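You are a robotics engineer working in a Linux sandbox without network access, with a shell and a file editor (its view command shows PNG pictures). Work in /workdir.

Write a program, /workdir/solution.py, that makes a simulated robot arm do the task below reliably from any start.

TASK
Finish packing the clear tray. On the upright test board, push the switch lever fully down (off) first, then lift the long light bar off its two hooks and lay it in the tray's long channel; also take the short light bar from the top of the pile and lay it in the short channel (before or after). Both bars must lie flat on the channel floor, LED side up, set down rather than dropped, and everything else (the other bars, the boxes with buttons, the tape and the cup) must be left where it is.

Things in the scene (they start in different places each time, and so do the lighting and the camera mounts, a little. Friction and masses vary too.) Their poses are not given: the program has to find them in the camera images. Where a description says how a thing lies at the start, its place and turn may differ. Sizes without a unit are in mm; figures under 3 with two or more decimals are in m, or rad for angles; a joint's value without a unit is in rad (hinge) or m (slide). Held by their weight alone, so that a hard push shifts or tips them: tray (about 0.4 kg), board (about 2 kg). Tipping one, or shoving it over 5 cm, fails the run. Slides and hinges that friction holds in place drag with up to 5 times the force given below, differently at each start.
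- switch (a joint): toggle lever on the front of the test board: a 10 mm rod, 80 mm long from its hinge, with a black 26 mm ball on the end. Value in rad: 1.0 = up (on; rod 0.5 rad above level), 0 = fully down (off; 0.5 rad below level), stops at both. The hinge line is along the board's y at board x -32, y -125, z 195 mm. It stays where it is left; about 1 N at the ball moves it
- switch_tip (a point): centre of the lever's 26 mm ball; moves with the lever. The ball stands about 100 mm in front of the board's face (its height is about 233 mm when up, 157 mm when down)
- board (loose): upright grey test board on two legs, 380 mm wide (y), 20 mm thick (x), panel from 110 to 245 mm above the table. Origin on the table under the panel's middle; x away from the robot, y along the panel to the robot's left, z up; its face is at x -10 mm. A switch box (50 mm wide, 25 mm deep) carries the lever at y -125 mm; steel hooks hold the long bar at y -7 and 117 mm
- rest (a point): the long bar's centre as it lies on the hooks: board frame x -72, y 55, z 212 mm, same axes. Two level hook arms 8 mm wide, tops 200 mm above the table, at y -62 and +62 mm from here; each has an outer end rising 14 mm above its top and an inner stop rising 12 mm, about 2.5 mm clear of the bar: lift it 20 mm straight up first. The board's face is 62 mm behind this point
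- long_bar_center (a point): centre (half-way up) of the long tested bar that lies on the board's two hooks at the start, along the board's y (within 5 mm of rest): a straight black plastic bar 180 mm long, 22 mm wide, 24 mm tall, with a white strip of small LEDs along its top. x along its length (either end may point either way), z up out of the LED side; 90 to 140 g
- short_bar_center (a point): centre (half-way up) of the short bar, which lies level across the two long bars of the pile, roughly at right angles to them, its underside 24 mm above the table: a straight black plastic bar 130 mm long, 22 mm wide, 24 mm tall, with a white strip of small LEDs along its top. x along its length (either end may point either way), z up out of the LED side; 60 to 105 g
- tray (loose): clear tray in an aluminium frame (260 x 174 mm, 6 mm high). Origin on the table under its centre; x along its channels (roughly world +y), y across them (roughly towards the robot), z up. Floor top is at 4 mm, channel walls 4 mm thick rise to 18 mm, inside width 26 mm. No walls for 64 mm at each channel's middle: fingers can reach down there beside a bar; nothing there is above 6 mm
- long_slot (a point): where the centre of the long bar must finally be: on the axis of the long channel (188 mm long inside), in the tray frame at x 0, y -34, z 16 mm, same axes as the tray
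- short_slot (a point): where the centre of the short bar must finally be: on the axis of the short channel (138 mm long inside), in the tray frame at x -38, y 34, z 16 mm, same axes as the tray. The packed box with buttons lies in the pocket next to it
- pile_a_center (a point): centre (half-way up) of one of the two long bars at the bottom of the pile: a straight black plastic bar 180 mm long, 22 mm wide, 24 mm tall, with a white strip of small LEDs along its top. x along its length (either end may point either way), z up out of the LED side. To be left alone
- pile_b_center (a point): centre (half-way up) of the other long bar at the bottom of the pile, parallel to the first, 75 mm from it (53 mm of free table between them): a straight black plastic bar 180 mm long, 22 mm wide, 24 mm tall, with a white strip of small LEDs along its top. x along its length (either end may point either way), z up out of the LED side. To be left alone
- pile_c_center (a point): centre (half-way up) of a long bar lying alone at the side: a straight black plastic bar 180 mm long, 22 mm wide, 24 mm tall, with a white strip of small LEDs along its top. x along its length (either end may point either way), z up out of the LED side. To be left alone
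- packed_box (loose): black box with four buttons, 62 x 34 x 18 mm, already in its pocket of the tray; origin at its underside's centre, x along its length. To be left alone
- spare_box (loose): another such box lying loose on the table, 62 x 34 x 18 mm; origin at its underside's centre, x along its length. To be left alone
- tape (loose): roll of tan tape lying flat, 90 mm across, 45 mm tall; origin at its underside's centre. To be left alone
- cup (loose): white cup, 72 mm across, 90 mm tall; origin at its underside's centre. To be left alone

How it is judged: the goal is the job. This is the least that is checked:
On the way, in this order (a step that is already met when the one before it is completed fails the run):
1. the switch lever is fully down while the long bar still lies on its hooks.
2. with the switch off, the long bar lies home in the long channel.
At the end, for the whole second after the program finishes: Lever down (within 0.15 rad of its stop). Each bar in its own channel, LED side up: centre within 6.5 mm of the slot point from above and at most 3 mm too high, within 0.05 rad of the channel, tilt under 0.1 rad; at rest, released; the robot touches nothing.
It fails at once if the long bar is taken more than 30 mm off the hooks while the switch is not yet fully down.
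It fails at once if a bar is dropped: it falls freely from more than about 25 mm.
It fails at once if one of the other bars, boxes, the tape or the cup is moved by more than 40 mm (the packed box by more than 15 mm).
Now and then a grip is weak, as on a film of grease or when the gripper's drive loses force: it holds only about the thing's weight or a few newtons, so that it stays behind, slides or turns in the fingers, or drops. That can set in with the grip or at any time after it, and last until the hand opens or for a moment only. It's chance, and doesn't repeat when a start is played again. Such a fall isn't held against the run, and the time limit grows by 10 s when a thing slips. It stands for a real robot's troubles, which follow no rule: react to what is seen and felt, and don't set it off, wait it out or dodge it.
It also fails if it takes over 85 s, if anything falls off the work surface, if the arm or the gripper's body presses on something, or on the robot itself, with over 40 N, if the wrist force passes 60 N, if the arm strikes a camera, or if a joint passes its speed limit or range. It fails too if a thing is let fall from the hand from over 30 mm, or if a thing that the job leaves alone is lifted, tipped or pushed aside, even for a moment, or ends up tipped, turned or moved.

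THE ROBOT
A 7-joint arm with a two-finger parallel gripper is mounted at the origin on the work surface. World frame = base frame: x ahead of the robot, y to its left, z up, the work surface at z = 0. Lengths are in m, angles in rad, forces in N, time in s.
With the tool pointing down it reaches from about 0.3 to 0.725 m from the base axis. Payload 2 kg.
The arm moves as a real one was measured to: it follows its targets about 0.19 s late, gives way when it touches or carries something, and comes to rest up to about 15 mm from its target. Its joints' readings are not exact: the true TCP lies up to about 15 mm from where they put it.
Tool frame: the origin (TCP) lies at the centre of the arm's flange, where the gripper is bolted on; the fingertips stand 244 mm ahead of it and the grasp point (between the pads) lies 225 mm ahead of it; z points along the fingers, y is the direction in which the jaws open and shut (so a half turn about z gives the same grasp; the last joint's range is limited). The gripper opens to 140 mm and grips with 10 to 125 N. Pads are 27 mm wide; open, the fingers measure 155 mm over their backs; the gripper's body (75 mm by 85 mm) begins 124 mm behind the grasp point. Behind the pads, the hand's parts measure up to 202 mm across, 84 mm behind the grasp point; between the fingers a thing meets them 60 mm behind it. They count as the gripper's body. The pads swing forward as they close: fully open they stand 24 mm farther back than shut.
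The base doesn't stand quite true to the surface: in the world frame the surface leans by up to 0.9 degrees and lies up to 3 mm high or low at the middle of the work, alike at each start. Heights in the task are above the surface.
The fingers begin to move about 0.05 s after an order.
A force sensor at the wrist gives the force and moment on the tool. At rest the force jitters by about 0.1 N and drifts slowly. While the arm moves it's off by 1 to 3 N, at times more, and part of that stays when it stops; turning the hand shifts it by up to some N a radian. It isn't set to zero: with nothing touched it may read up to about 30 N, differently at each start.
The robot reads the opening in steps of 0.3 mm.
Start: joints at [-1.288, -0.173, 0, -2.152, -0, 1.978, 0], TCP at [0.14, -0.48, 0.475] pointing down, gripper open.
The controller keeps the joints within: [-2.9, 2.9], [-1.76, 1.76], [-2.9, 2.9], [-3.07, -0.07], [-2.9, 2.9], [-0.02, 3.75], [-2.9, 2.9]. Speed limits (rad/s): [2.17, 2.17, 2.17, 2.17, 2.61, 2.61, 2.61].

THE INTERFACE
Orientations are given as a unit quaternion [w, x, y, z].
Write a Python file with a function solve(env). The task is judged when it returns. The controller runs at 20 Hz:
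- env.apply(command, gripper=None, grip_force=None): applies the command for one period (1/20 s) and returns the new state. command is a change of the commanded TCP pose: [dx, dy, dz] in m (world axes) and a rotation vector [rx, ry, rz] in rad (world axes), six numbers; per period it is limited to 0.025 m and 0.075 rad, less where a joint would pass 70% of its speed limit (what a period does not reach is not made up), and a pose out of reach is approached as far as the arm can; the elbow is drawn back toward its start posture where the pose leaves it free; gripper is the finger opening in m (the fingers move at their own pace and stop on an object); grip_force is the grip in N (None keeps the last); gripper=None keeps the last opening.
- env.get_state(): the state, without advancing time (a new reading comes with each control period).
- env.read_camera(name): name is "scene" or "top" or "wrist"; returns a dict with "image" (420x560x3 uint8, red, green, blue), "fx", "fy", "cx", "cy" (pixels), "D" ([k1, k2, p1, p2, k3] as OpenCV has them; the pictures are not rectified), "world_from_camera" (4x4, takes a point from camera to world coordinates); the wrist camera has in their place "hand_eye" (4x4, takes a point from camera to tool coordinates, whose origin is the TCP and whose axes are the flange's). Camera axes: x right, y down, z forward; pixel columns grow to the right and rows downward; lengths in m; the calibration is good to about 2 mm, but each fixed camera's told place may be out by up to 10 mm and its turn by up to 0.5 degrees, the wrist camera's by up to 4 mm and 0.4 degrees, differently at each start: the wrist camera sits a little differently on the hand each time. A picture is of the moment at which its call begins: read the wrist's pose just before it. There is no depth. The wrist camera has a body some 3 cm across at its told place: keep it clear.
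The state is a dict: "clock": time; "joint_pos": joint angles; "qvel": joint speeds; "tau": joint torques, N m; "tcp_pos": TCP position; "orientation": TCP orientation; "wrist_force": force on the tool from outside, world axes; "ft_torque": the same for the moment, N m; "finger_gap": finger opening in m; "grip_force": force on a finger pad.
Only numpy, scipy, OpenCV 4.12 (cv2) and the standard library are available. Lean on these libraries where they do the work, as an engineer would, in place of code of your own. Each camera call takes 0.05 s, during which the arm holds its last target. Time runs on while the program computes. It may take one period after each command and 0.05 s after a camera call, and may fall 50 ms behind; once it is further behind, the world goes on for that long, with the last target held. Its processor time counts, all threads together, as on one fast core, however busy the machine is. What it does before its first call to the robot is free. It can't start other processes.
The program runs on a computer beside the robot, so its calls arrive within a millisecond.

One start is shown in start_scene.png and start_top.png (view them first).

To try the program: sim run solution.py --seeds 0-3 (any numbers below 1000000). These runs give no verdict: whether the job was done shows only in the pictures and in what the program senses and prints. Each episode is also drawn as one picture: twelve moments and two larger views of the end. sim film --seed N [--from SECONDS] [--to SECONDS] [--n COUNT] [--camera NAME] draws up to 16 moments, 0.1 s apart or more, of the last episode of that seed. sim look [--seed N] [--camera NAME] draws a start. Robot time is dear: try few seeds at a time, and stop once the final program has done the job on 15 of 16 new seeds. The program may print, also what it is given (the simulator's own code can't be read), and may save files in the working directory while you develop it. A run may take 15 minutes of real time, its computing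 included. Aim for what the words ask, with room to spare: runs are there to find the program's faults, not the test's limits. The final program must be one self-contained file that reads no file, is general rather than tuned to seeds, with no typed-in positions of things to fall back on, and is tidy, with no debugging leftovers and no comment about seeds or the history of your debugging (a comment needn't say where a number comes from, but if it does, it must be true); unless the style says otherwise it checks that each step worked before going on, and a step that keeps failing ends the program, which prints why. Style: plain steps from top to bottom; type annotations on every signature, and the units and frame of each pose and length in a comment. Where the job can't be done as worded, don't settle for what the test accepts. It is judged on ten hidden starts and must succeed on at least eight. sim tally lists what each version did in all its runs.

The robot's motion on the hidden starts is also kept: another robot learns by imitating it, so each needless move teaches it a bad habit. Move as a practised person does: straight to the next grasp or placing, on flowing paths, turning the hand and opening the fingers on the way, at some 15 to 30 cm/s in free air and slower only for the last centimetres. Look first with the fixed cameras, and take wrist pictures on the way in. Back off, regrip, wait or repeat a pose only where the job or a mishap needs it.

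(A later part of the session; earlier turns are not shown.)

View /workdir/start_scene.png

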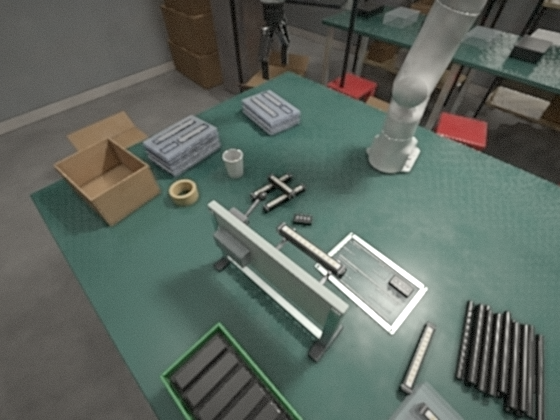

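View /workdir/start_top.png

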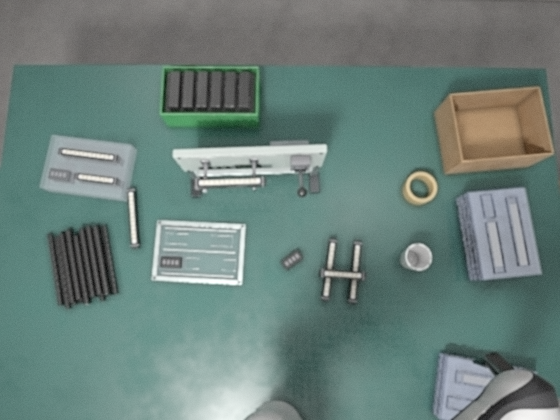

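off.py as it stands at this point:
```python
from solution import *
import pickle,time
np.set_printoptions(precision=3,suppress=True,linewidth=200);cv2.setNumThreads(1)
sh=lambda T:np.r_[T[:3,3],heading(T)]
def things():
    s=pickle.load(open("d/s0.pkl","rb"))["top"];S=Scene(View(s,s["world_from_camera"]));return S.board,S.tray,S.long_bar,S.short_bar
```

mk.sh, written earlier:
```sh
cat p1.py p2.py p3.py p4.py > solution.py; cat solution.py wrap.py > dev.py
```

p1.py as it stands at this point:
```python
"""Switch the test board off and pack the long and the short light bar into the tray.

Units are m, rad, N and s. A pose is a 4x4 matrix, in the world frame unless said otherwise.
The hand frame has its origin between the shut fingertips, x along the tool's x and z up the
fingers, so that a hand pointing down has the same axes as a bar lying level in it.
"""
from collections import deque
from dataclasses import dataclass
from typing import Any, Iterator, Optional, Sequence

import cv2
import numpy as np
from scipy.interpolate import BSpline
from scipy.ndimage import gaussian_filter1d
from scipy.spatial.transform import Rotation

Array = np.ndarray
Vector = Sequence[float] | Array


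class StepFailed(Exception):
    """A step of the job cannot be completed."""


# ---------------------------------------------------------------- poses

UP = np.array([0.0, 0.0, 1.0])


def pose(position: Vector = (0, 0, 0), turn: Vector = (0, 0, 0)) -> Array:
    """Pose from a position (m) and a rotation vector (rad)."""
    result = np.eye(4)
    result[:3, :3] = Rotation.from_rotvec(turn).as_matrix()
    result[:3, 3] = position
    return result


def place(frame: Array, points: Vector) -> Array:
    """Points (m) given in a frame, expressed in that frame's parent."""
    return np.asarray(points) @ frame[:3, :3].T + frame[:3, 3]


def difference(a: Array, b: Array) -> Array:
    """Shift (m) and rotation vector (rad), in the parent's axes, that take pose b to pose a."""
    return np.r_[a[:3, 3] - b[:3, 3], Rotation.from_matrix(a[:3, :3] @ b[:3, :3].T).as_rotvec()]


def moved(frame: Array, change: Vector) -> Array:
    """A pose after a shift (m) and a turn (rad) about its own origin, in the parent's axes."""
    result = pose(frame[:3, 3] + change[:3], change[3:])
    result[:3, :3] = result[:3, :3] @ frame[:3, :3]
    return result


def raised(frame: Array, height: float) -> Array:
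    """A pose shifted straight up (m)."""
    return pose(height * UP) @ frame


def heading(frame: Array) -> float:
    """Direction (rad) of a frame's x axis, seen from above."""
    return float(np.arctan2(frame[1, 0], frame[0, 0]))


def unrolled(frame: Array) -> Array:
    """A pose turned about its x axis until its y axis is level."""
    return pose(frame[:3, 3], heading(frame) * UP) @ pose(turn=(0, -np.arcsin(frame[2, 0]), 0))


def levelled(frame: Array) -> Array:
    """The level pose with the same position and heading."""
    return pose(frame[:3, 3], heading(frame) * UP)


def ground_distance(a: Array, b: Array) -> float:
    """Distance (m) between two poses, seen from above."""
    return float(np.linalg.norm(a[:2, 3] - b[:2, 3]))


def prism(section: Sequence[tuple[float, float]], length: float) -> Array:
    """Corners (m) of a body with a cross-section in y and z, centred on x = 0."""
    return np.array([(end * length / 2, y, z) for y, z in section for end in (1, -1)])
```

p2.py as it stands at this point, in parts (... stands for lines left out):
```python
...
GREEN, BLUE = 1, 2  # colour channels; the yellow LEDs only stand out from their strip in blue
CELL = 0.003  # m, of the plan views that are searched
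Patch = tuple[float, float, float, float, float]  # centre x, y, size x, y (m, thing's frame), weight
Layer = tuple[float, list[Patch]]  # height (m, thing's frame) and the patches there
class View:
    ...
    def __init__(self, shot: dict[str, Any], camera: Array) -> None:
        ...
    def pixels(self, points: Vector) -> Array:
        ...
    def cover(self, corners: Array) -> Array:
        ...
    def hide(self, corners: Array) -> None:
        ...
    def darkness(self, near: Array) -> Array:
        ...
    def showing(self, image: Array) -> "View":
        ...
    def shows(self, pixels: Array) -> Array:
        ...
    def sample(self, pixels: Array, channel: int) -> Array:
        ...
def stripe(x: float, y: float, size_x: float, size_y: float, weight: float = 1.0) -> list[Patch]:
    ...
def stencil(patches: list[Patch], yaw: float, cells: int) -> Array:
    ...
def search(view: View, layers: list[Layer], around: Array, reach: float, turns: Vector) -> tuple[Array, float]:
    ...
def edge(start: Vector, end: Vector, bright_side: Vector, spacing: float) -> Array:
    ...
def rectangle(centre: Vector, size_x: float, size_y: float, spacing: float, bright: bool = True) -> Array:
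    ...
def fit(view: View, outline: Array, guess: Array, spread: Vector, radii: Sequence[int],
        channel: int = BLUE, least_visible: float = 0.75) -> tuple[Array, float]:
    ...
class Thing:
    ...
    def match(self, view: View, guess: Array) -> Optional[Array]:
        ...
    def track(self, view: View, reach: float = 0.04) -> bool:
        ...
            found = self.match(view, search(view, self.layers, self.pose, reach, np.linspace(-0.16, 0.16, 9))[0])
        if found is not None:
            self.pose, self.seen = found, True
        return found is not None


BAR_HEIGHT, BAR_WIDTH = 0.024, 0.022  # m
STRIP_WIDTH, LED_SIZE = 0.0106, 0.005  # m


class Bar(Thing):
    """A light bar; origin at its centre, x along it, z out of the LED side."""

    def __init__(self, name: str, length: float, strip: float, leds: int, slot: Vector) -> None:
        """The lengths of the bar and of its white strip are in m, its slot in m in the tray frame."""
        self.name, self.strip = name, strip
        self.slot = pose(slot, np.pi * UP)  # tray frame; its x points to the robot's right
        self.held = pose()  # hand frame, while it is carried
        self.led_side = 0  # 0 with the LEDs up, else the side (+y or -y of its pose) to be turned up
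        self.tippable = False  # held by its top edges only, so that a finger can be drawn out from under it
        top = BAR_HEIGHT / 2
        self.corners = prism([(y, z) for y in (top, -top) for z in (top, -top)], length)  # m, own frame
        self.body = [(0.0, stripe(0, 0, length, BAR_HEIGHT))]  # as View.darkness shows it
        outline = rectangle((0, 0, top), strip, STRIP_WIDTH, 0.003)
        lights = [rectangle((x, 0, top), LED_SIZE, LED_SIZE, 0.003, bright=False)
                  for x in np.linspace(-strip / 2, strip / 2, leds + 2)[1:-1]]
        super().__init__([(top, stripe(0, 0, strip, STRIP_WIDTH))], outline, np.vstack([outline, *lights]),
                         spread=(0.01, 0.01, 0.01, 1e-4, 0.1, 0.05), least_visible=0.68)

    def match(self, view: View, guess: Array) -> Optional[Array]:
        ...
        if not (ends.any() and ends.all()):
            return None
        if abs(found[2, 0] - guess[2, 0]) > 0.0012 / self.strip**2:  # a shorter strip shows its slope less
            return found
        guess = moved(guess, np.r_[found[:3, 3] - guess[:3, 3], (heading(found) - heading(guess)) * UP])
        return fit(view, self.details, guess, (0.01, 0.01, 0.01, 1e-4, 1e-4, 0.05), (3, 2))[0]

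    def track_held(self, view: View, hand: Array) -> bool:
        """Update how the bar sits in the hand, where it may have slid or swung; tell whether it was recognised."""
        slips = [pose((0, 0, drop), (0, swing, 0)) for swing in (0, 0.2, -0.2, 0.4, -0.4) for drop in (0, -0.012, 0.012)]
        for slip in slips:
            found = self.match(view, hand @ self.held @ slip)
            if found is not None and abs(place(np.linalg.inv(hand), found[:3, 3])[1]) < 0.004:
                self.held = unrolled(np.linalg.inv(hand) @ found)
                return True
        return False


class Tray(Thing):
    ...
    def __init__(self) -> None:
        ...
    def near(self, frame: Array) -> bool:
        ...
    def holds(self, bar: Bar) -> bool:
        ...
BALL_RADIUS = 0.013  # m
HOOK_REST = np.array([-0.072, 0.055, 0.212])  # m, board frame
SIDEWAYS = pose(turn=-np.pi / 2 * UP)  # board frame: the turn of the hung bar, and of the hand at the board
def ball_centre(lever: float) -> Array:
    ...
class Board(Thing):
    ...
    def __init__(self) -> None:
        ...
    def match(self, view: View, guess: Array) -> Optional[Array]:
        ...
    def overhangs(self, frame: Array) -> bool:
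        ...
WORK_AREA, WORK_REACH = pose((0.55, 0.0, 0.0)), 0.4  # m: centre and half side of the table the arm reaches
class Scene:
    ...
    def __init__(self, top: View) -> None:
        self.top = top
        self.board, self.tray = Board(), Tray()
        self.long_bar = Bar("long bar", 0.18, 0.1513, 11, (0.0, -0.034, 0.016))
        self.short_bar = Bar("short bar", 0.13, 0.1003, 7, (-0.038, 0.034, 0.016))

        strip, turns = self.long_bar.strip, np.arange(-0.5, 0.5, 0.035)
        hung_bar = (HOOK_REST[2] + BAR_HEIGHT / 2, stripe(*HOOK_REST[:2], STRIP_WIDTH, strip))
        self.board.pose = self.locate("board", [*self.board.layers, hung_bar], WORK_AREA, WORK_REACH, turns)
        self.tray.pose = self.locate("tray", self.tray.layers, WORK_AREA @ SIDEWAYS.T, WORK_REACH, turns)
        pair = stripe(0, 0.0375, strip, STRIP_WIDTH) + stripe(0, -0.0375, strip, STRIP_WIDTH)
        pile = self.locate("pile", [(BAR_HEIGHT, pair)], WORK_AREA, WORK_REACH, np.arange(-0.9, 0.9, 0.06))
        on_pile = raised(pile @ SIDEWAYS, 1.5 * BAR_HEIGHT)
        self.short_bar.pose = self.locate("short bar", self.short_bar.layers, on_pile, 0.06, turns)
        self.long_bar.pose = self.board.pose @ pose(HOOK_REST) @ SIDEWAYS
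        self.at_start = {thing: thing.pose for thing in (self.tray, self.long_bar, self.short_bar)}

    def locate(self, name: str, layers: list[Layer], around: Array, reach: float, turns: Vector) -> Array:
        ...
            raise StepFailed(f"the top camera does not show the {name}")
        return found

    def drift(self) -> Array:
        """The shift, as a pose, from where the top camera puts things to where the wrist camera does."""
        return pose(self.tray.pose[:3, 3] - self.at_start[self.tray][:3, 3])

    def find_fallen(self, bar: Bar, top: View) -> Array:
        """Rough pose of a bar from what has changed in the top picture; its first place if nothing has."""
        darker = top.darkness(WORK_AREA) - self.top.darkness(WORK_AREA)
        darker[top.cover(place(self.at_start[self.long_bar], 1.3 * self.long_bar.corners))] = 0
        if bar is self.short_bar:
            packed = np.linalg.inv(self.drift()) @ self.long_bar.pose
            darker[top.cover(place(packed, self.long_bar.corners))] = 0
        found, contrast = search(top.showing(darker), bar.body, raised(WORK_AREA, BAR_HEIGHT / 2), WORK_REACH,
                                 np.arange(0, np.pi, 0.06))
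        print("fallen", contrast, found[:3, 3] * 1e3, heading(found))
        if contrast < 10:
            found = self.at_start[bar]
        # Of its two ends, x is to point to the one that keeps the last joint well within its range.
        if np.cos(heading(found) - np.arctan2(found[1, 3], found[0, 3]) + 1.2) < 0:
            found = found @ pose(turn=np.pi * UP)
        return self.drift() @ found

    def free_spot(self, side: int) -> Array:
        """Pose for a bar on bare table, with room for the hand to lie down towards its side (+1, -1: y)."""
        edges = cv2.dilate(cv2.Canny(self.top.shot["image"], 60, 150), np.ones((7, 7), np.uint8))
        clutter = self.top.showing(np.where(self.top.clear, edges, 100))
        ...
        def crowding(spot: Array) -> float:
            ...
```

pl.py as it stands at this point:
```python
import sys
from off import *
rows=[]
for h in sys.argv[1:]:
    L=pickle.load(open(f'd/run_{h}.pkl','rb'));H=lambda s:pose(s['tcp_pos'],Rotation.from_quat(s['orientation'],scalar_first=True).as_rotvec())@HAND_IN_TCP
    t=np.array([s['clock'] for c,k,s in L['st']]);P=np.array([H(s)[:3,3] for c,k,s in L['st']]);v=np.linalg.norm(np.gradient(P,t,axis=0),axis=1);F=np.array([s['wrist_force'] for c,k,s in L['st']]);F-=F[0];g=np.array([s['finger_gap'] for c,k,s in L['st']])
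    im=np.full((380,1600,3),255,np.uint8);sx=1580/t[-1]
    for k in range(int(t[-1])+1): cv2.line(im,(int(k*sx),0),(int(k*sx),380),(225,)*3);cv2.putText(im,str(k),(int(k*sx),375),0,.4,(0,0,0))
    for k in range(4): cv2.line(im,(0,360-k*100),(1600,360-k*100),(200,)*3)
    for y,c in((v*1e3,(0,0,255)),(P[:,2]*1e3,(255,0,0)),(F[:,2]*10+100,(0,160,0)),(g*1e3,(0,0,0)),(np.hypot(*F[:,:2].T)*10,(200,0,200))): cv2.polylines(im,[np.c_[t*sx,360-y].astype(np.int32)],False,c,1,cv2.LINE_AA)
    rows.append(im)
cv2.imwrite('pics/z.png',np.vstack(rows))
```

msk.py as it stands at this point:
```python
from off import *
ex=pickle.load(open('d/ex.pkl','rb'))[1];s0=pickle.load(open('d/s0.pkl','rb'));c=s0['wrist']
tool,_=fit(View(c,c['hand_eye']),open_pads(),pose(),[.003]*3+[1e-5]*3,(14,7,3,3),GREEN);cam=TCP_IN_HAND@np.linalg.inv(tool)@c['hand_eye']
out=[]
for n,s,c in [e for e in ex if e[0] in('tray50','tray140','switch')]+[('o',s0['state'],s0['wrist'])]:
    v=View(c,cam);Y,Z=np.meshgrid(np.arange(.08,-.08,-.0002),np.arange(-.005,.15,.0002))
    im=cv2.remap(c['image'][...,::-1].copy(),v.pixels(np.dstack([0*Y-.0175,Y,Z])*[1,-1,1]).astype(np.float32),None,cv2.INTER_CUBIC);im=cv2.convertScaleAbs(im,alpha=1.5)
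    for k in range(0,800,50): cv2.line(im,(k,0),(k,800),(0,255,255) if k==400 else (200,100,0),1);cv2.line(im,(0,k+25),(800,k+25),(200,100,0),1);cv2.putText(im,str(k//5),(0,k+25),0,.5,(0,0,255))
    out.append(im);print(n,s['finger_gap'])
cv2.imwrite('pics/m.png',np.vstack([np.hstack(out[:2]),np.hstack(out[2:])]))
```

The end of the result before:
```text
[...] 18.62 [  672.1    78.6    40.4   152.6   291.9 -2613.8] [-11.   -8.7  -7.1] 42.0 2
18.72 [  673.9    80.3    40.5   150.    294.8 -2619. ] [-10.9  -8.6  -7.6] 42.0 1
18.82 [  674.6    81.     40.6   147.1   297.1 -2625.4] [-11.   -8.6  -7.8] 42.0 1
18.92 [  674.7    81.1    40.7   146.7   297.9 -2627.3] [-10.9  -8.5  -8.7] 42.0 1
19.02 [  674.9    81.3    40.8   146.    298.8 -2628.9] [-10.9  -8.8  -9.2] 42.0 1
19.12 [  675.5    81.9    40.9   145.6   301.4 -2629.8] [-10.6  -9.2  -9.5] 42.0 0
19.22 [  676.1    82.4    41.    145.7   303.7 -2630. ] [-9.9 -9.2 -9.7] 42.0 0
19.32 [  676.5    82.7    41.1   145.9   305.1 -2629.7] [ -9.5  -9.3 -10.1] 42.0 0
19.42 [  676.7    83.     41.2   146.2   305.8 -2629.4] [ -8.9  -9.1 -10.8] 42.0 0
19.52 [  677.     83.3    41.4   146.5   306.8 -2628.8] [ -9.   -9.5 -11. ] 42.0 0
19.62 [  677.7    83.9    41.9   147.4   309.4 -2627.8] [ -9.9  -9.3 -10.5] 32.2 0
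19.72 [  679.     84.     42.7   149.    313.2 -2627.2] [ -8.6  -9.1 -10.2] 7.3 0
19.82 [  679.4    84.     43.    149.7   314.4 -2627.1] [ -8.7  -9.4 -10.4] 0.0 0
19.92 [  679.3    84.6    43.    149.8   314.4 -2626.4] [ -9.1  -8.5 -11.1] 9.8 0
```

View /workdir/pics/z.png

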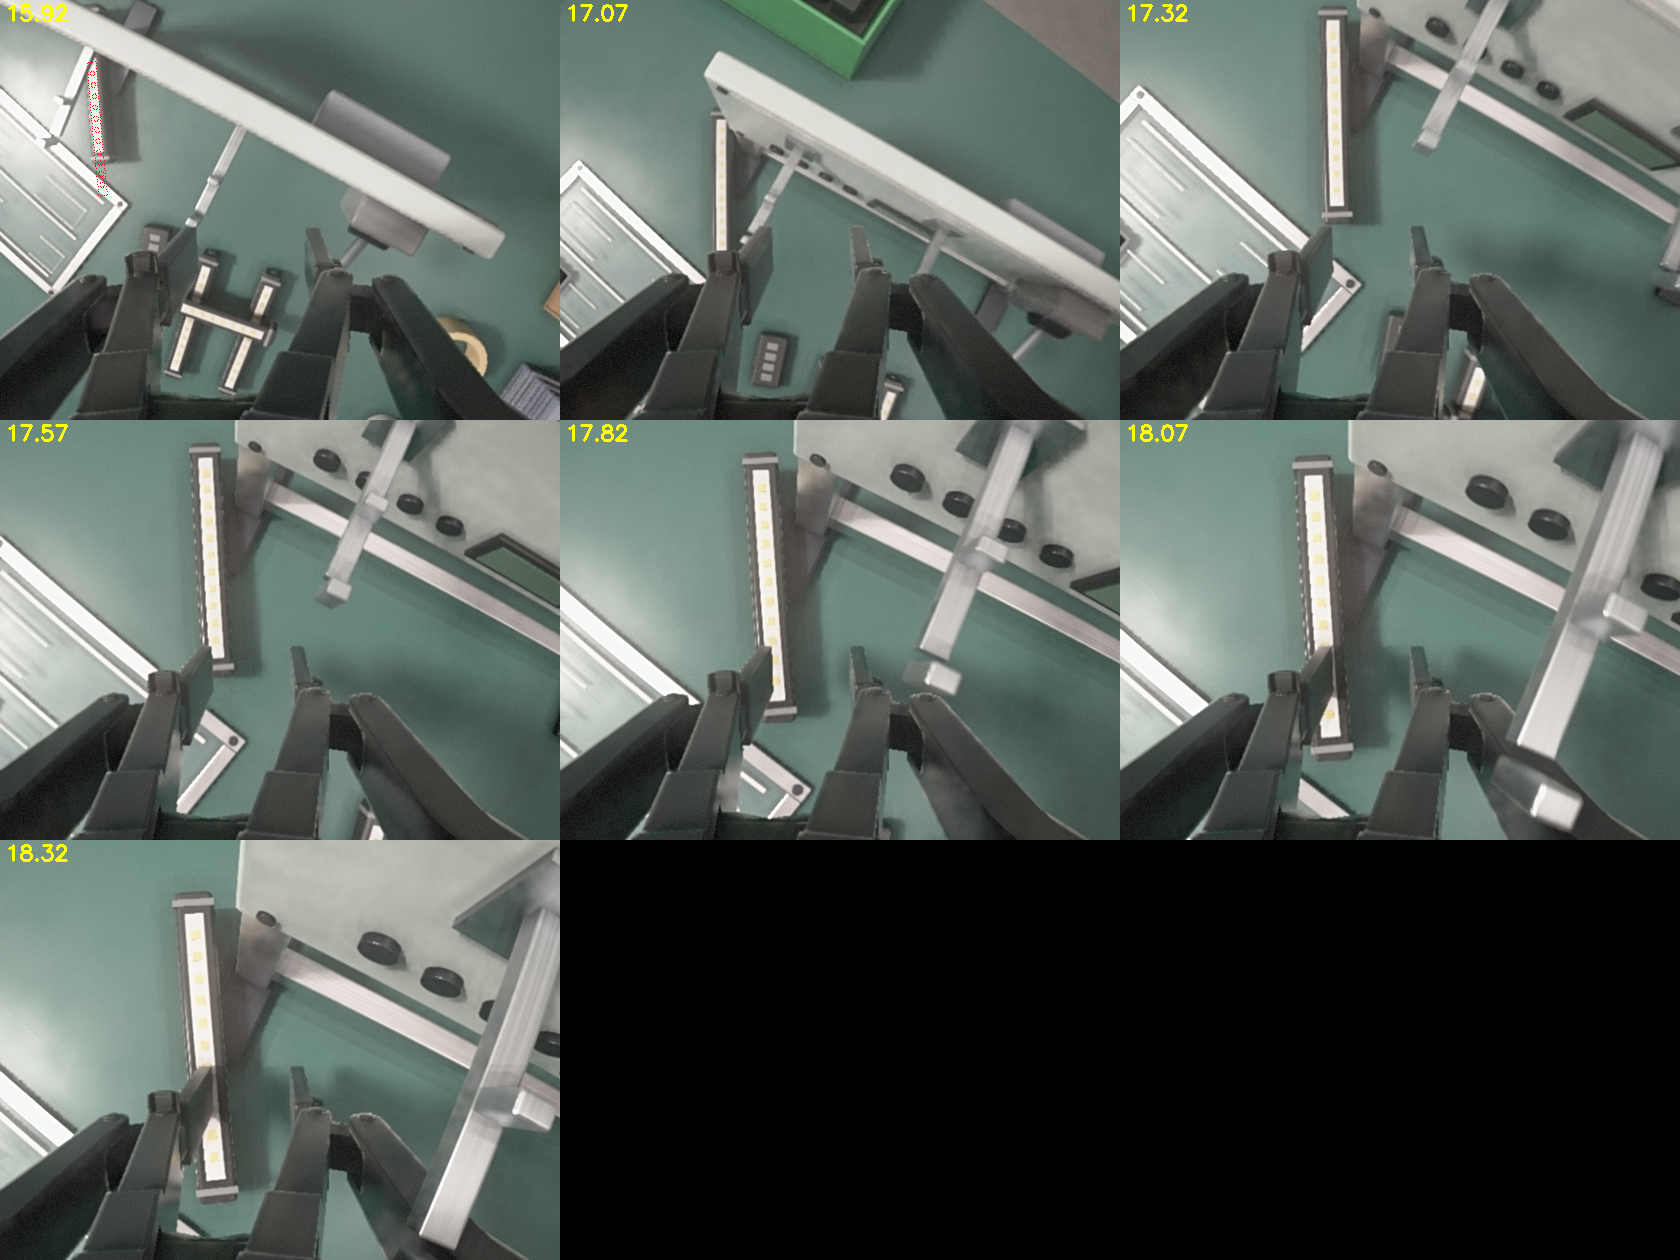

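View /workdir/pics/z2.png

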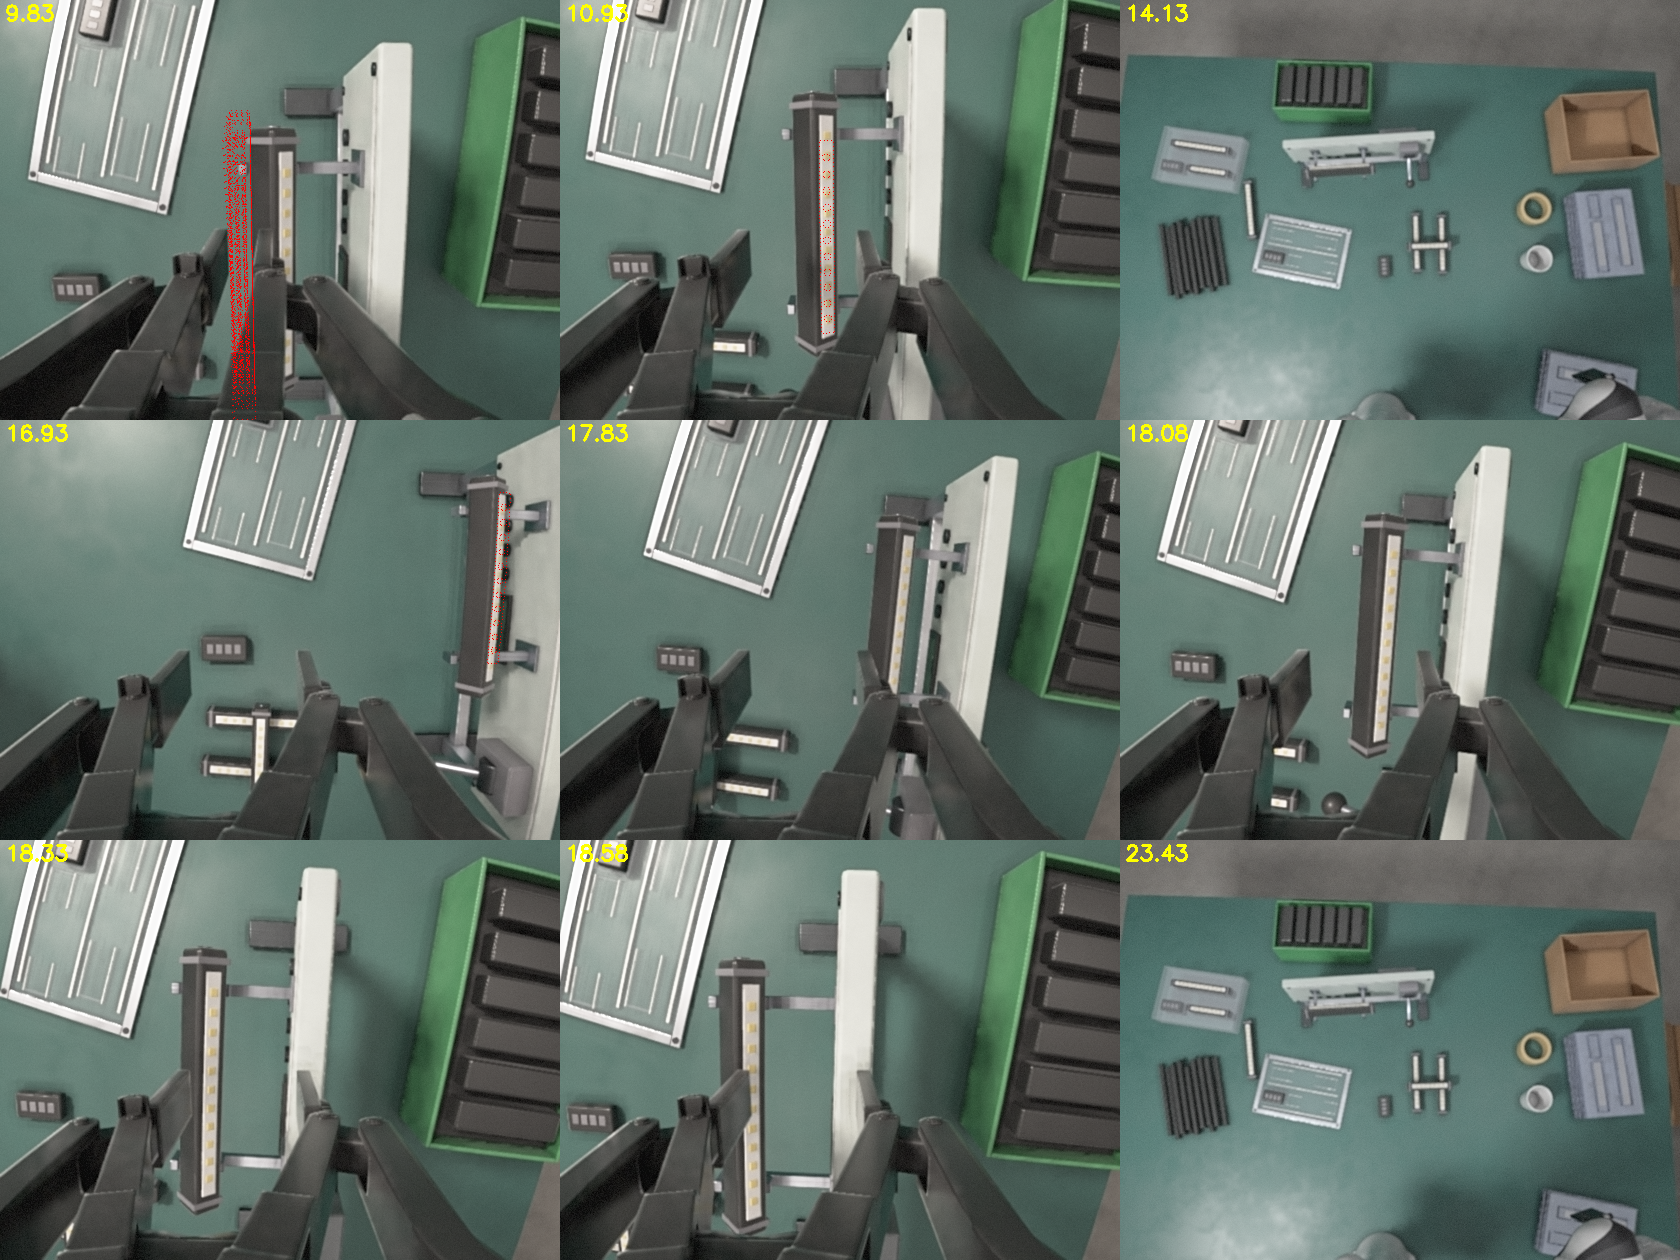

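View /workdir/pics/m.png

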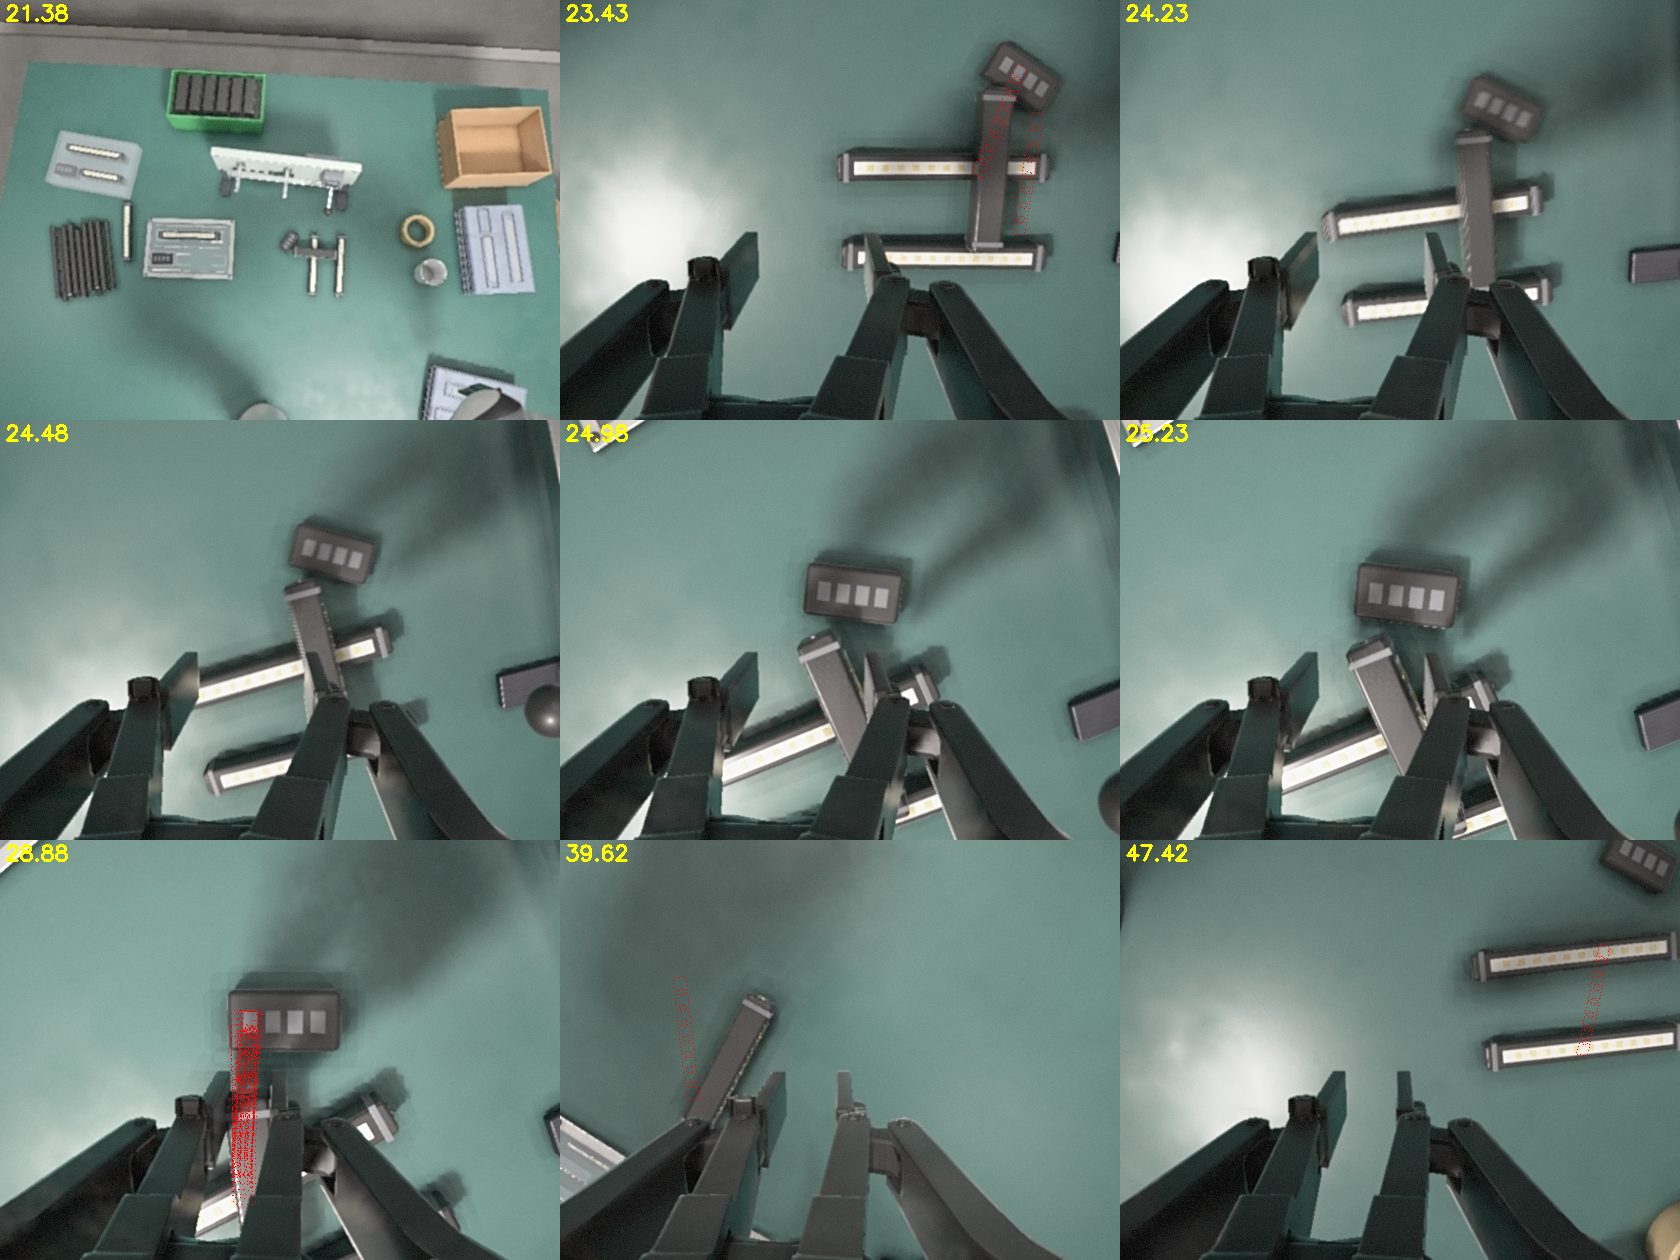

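```bash
cd /workdir; python3 - <<'E'
s=open('p1.py').read()
s=s.replace('''def unrolled(''','''def roll(frame: Array) -> float:
    """Angle (rad) by which a frame is turned about its x axis from upright."""
    return float(np.arctan2(frame[2, 1], frame[2, 2]))


def unrolled(''')
open('p1.py','w').write(s)
s=open('p2.py').read()
s=s.replace("self.name, self.strip = name, strip","self.name, self.length, self.strip = name, length, strip")
s=s.replace('''    def track_held(''','''    def match_rolled(self, view: View, guess: Array) -> tuple[Array, float]:
        """Fit the body, its two grey bands and the strip, as far as they face the camera; give pose and merit."""
        eye = place(np.linalg.inv(guess), view.camera[:3, 3])
        half, x = np.array([0, BAR_WIDTH, BAR_HEIGHT]) / 2, np.array([1.0, 0, 0])
        normals = np.array([(0, 0, 1), (0, 1, 0), (0, 0, -1), (0, -1, 0)])
        facing = (normals @ eye - abs(normals) @ half) / np.linalg.norm(eye[1:])
        end, parts = self.length / 2 - 0.0015, []
        for k, normal in enumerate(normals):
            if (facing[k] > 0) != (facing[k - 1] > 0):
                corner = (normal + normals[k - 1]) * (half - 0.0005)
                parts.append(edge(corner - (end - 0.012) * x, corner + (end - 0.012) * x, corner, 0.006))
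            if facing[k] > 0.6:
                middle, across = normal * half, 0.009 * np.cross(normal, x)
                for at, brighter in ((end, 1), (end - 0.0045, -1), (end - 0.0085, 1)):
                    parts += [edge(middle + way * at * x - across, middle + way * at * x + across,
                                   way * brighter * x, 0.0025) for way in (1, -1)]
        if facing[0] > 0.15:
            parts.append(rectangle(UP * half, self.strip, STRIP_WIDTH, 0.006))
        outline = np.vstack(parts)
        found, share = fit(view, outline, guess, (0.01, 0.01, 0.01, 0.1, 0.08, 0.1), (10, 5, 3, 2), GREEN, 0.8)
        return found, (share - 0.45) * len(outline)

    def identify(self, view: View) -> bool:
        """Find the bar near its rough pose, whichever way up it lies; tell whether it is there."""
        self.pose, self.seen, self.led_side = levelled(self.pose), False, 0
        if self.track(view, 0.02):
            return True
        dark = view.showing(view.darkness(self.pose))
        lines = [search(dark, self.body, raised(self.pose, height), 0.03, np.linspace(-0.3, 0.3, 15))[0]
                 for height in (0.0, 0.02)]
        starts = [line @ pose((along, 0, 0)) for line in lines for along in np.linspace(-0.03, 0.03, 7)]
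        rough, _ = max((self.match_rolled(view, start @ pose(turn=(angle, 0, 0)))
                        for start in starts for angle in (0, 0.8, -0.8, np.pi)), key=lambda match: match[1])
        found, merit = max((self.match_rolled(view, unrolled(rough) @ pose(turn=(angle, 0, 0)))
                            for angle in np.arange(-7, 9) * np.pi / 8), key=lambda match: match[1])
        print("identify", merit, found[:3, 3] * 1e3, heading(found), roll(found), found[2, 0])
        if merit < LEAST_MERIT or ground_distance(found, self.pose) > 0.06:
            return False
        self.pose, self.seen = found, True
        eye = place(np.linalg.inv(found), view.camera[:3, 3])
        if eye[2] < 0.2 * np.linalg.norm(eye[1:]):  # the LEDs are underneath or on the far side
            self.led_side = -1 if place(np.linalg.inv(unrolled(found)), view.camera[:3, 3])[1] > 0 else 1
        elif abs(roll(found)) > 1.1:
            self.led_side = -1 if roll(found) > 0 else 1
        return True

    def follow(self, view: View) -> None:
        """Update the pose from a wrist picture on the way to the bar."""
        if abs(roll(self.pose)) < 0.01:
            self.track(view, 0.02 if self.seen else 0.04)
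        else:
            found, merit = self.match_rolled(view, self.pose)
            if merit > LEAST_MERIT:
                self.pose = found

    def track_held(''')
s=s.replace("STRIP_WIDTH, LED_SIZE = 0.0106, 0.005  # m","STRIP_WIDTH, LED_SIZE = 0.0106, 0.005  # m\nLEAST_MERIT = 10.0  # at which a fit of a rolled bar is believed")
a=s.index('    def find_fallen');b=s.index('        # Of its two ends')
s=s[:a]+'''    def find_fallen(self, bar: Bar, top: View) -> Array:
        """Rough pose of a bar: what is new, dark and as long in the top picture; else its first place."""
        now, before = (cv2.GaussianBlur(view.channels[GREEN], (0, 0), 1.0) for view in (top, self.top))
        changed = cv2.dilate((abs(now - before * np.median(now / (before + 1))) > 15).astype(np.uint8), np.ones((3, 3)))
        evidence = changed * cv2.morphologyEx(top.darkness(WORK_AREA), cv2.MORPH_TOPHAT, np.ones((19, 19))).clip(max=40)
        behind_hooks = prism([(y, z) for y in (0.22, -0.22) for z in (0.18, 0.25)], 0.2) + (0.01, 0, 0)
        evidence[top.cover(place(self.at_start[self.board], behind_hooks))] = 0
        if bar is self.short_bar:
            packed = np.linalg.inv(self.drift()) @ self.long_bar.pose
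            evidence[top.cover(place(packed, self.long_bar.corners))] = 0
        found, contrast = search(top.showing(evidence), bar.body, raised(WORK_AREA, BAR_HEIGHT / 2), WORK_REACH,
                                 np.arange(0, np.pi, 0.06))
        print("fallen", contrast, found[:3, 3] * 1e3, heading(found))
        if contrast < 10:
            found = self.at_start[bar]
'''+s[b:]
s=s.replace("for thing in (self.tray, self.long_bar","for thing in (self.board, self.tray, self.long_bar")
open('p2.py','w').write(s)
E
sh mk.sh; cat > t2.py <<'E'
from off import *
H=lambda s:pose(s['tcp_pos'],Rotation.from_quat(s['orientation'],scalar_first=True).as_rotvec())@HAND_IN_TCP
ims=[]
for h,bn,tt,T,prior in [('ac42bd',0,0,[15.92,17.32,17.57],None),('ac42bd',0,1,[26.57],None),('82fab2',0,0,[10.93,16.93,18.08],None),('82fab2',0,1,[],None),('c8adea',1,0,[23.43,24.23],None),('c8adea',1,1,[39.62],None),('9a185d',0,0,[18.33],None),('9a185d',0,0,[29.18],(.2764,.328,.87)),('7b73e1',1,0,[29.53,42.08],(.296,-.09,-.3)),('34ae43',1,0,[],None)]:
    L=pickle.load(open(f'd/run_{h}.pkl','rb'));tops=[View(c,c['world_from_camera']) for n,s,c in L['pics'] if n=='top'];S=Scene(tops[0]);bar=(S.long_bar,S.short_bar)[bn]
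    tr=[f[4] for f in L['fits'] if len(f[2])==len(S.tray.details) and f[5]>.7]
    if tr: S.tray.pose=tr[0]
    if bn: S.long_bar.pose=S.tray.pose@S.long_bar.slot
    print('==',h);P=S.find_fallen(bar,tops[1+tt]) if prior is None else pose((*prior[:2],.012),prior[2]*UP)
    cam=np.linalg.inv(H(L['pics'][2][1]))@[f for f in L['fits'] if f[0]==2][0][1]
    for t in T:
        n,s,c=min(L['pics'],key=lambda p:abs(p[1]['clock']-t));v=View(c,H(s)@cam)
        for p in gripper_parts(s['finger_gap']): v.hide(place(H(s),p))
        bar.pose=P;t0=time.process_time();ok=bar.identify(v);print(t,ok,bar.led_side,round(time.process_time()-t0,2));im=c['image'][...,::-1].copy()
        q=v.pixels(place(bar.pose,bar.corners)).round().astype(int)
        for k in range(4): cv2.line(im,tuple(q[2*k].tolist()),tuple(q[2*k+1].tolist()),((0,255,255) if bar.corners[2*k,2]>0 else (0,0,255)) if ok else (255,0,0),1)
        ims.append(im)
ims=ims[:16]+[ims[0]*0]*(16-len(ims));cv2.imwrite('pics/m.png',np.vstack([np.hstack(ims[i:i+4]) for i in range(0,16,4)]))
E
OMP_NUM_THREADS=1 python3 t2.py
```

View /workdir/pics/m.png

```text
== ac42bd
fallen 13.64845085144043 [625.  60.  12.] 0.54
identify -9.3 [638.388  61.115  10.174] -2.570265106705536 1.5576357223653434 0.010284468590759446
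15.92 False 0 0.22
identify 2.700000000000001 [673.936  85.197  26.247] -2.5722989152662823 -2.011574835811461 0.04756827928117637
17.32 False 0 0.22
identify 3.6999999999999975 [681.5    92.62   21.965] -2.5705003979282033 -2.731053129077262 0.025966750022648748
17.57 False 0 0.23
== ac42bd
fallen 28.685405731201172 [658. 105.  12.] 1.4999999999999998
identify 41.8 [658.925 103.422  15.003] -1.6561235394356173 -2.496954682724601 0.050362772444088835
26.57 True 1 0.22
== 82fab2
fallen 3.9900031089782715 [ 682. -126.   12.] 1.7999999999999998
identify 71.04088050314466 [660.793 114.359 220.249] -1.4851559447904763 -0.6011399037204292 0.0024821799212904746
10.93 True 0 0.23
identify 13.400000000000002 [680.362  89.386 215.431] -1.4681362123287418 0.584648063299916 -0.019909909221857043
16.93 True 0 0.22
identify 65.89037433155079 [661.273 114.246 218.047] -1.4870414109066468 -0.6044733968212612 -0.0012946919196842371
18.08 True 0 0.23
== 82fab2
fallen 3.621030330657959 [ 682. -123.   12.] 1.7999999999999998
== c8adea
fallen 21.115867614746094 [ 508. -120.   12.] 1.56
identify 13.799999999999997 [ 501.825 -126.487   34.763] -1.5794467668308976 -2.7908038836427274 0.025647159812175767
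23.43 True 1 0.2
identify -2.8349206349206373 [ 531.581 -120.723   -0.299] -1.6342222746369126 -2.842882055103941 -0.02514831791804395
24.23 False 0 0.2
== c8adea
fallen 16.607460021972656 [265. 225.  12.] 0.17999999999999997
identify 12.049999999999997 [279.289 235.38   27.134] 0.07562997012913045 -1.6844264977070247 -0.012296261727479756
39.62 True -1 0.21
== 9a185d
fallen 16.498210906982422 [358. 195.  12.] 0.72
identify 4.399999999999996 [367.097 189.206 -17.377] 0.5055001443710195 -0.12913626418950105 0.05465446326524909
18.33 False 0 0.22
== 9a185d
identify 46.45 [278.08  326.054   8.357] 0.8967011713059022 1.506086648059666 0.01682111944489081
29.18 True -1 0.22
== 7b73e1
identify 24.176811594202896 [ 303.466 -102.236   16.58 ] -0.39067090704312857 2.40255923135172 -0.076262210444876
29.53 True 1 0.2
identify 11.799999999999999 [299.45  -85.835  36.753] -0.2957517797840438 -1.252552983474288 0.061708391999280646
42.08 True 1 0.2
== 34ae43
fallen 31.755199432373047 [448.  15.  12.] 1.68
```

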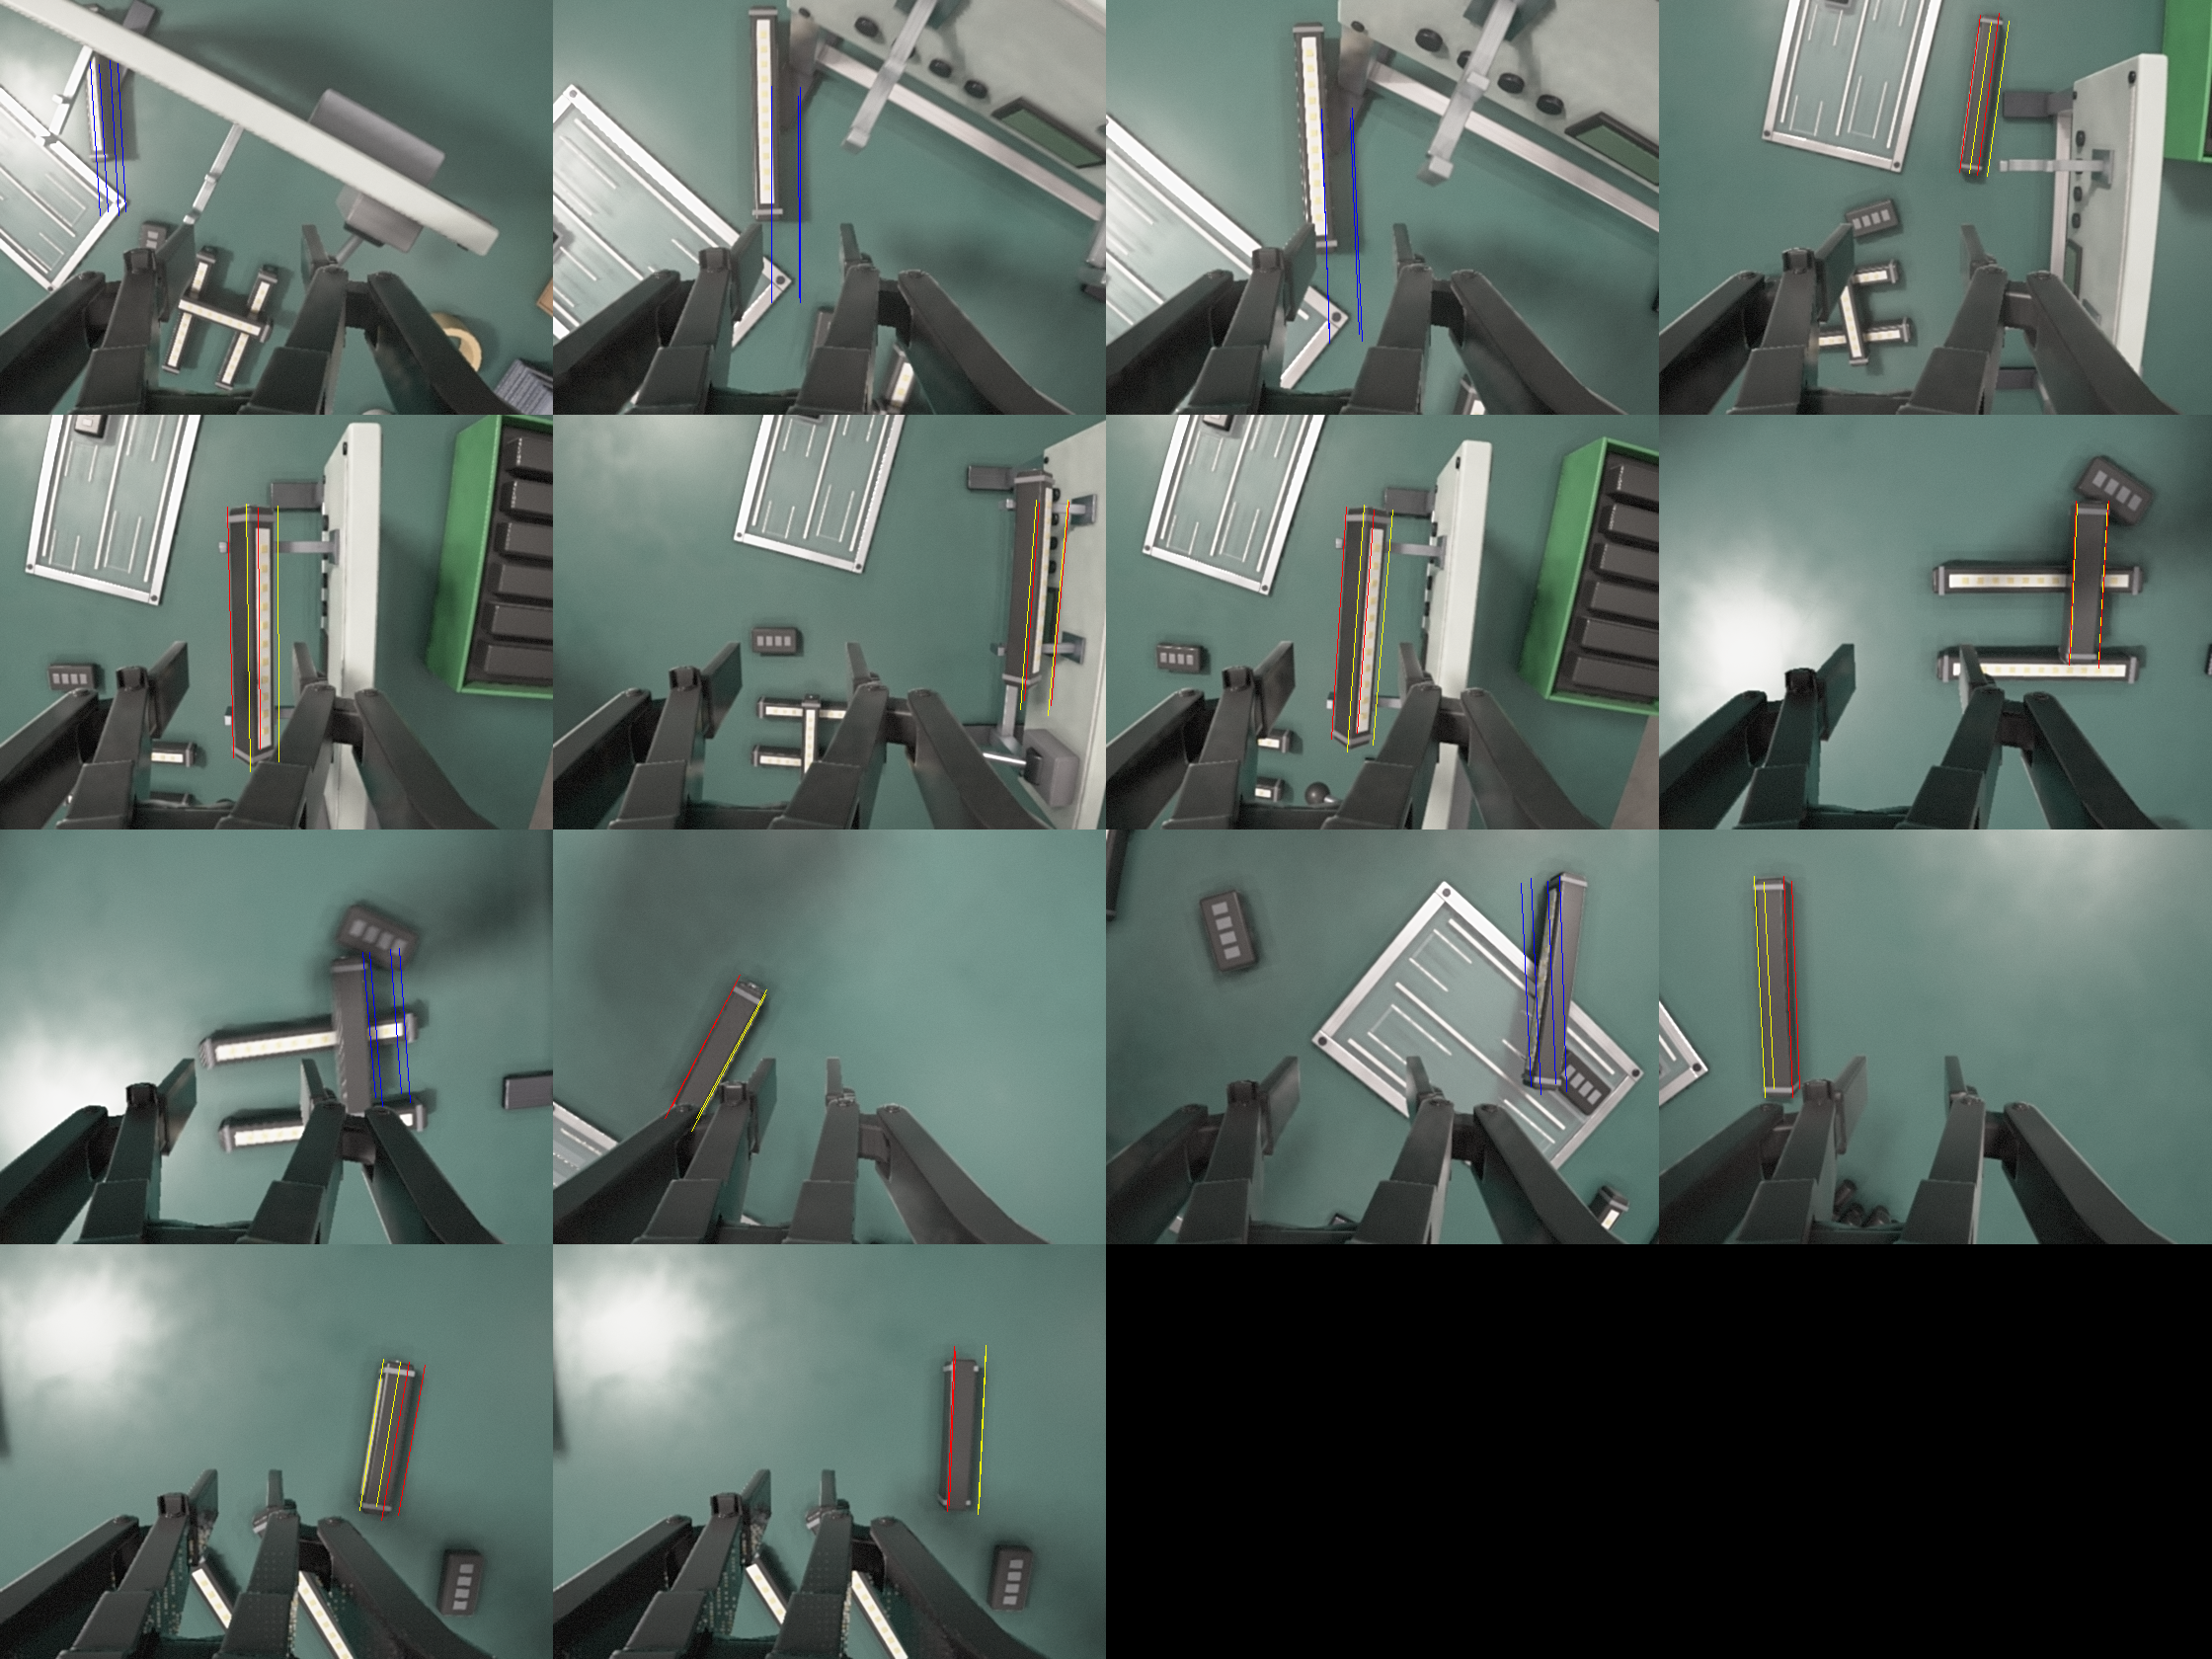

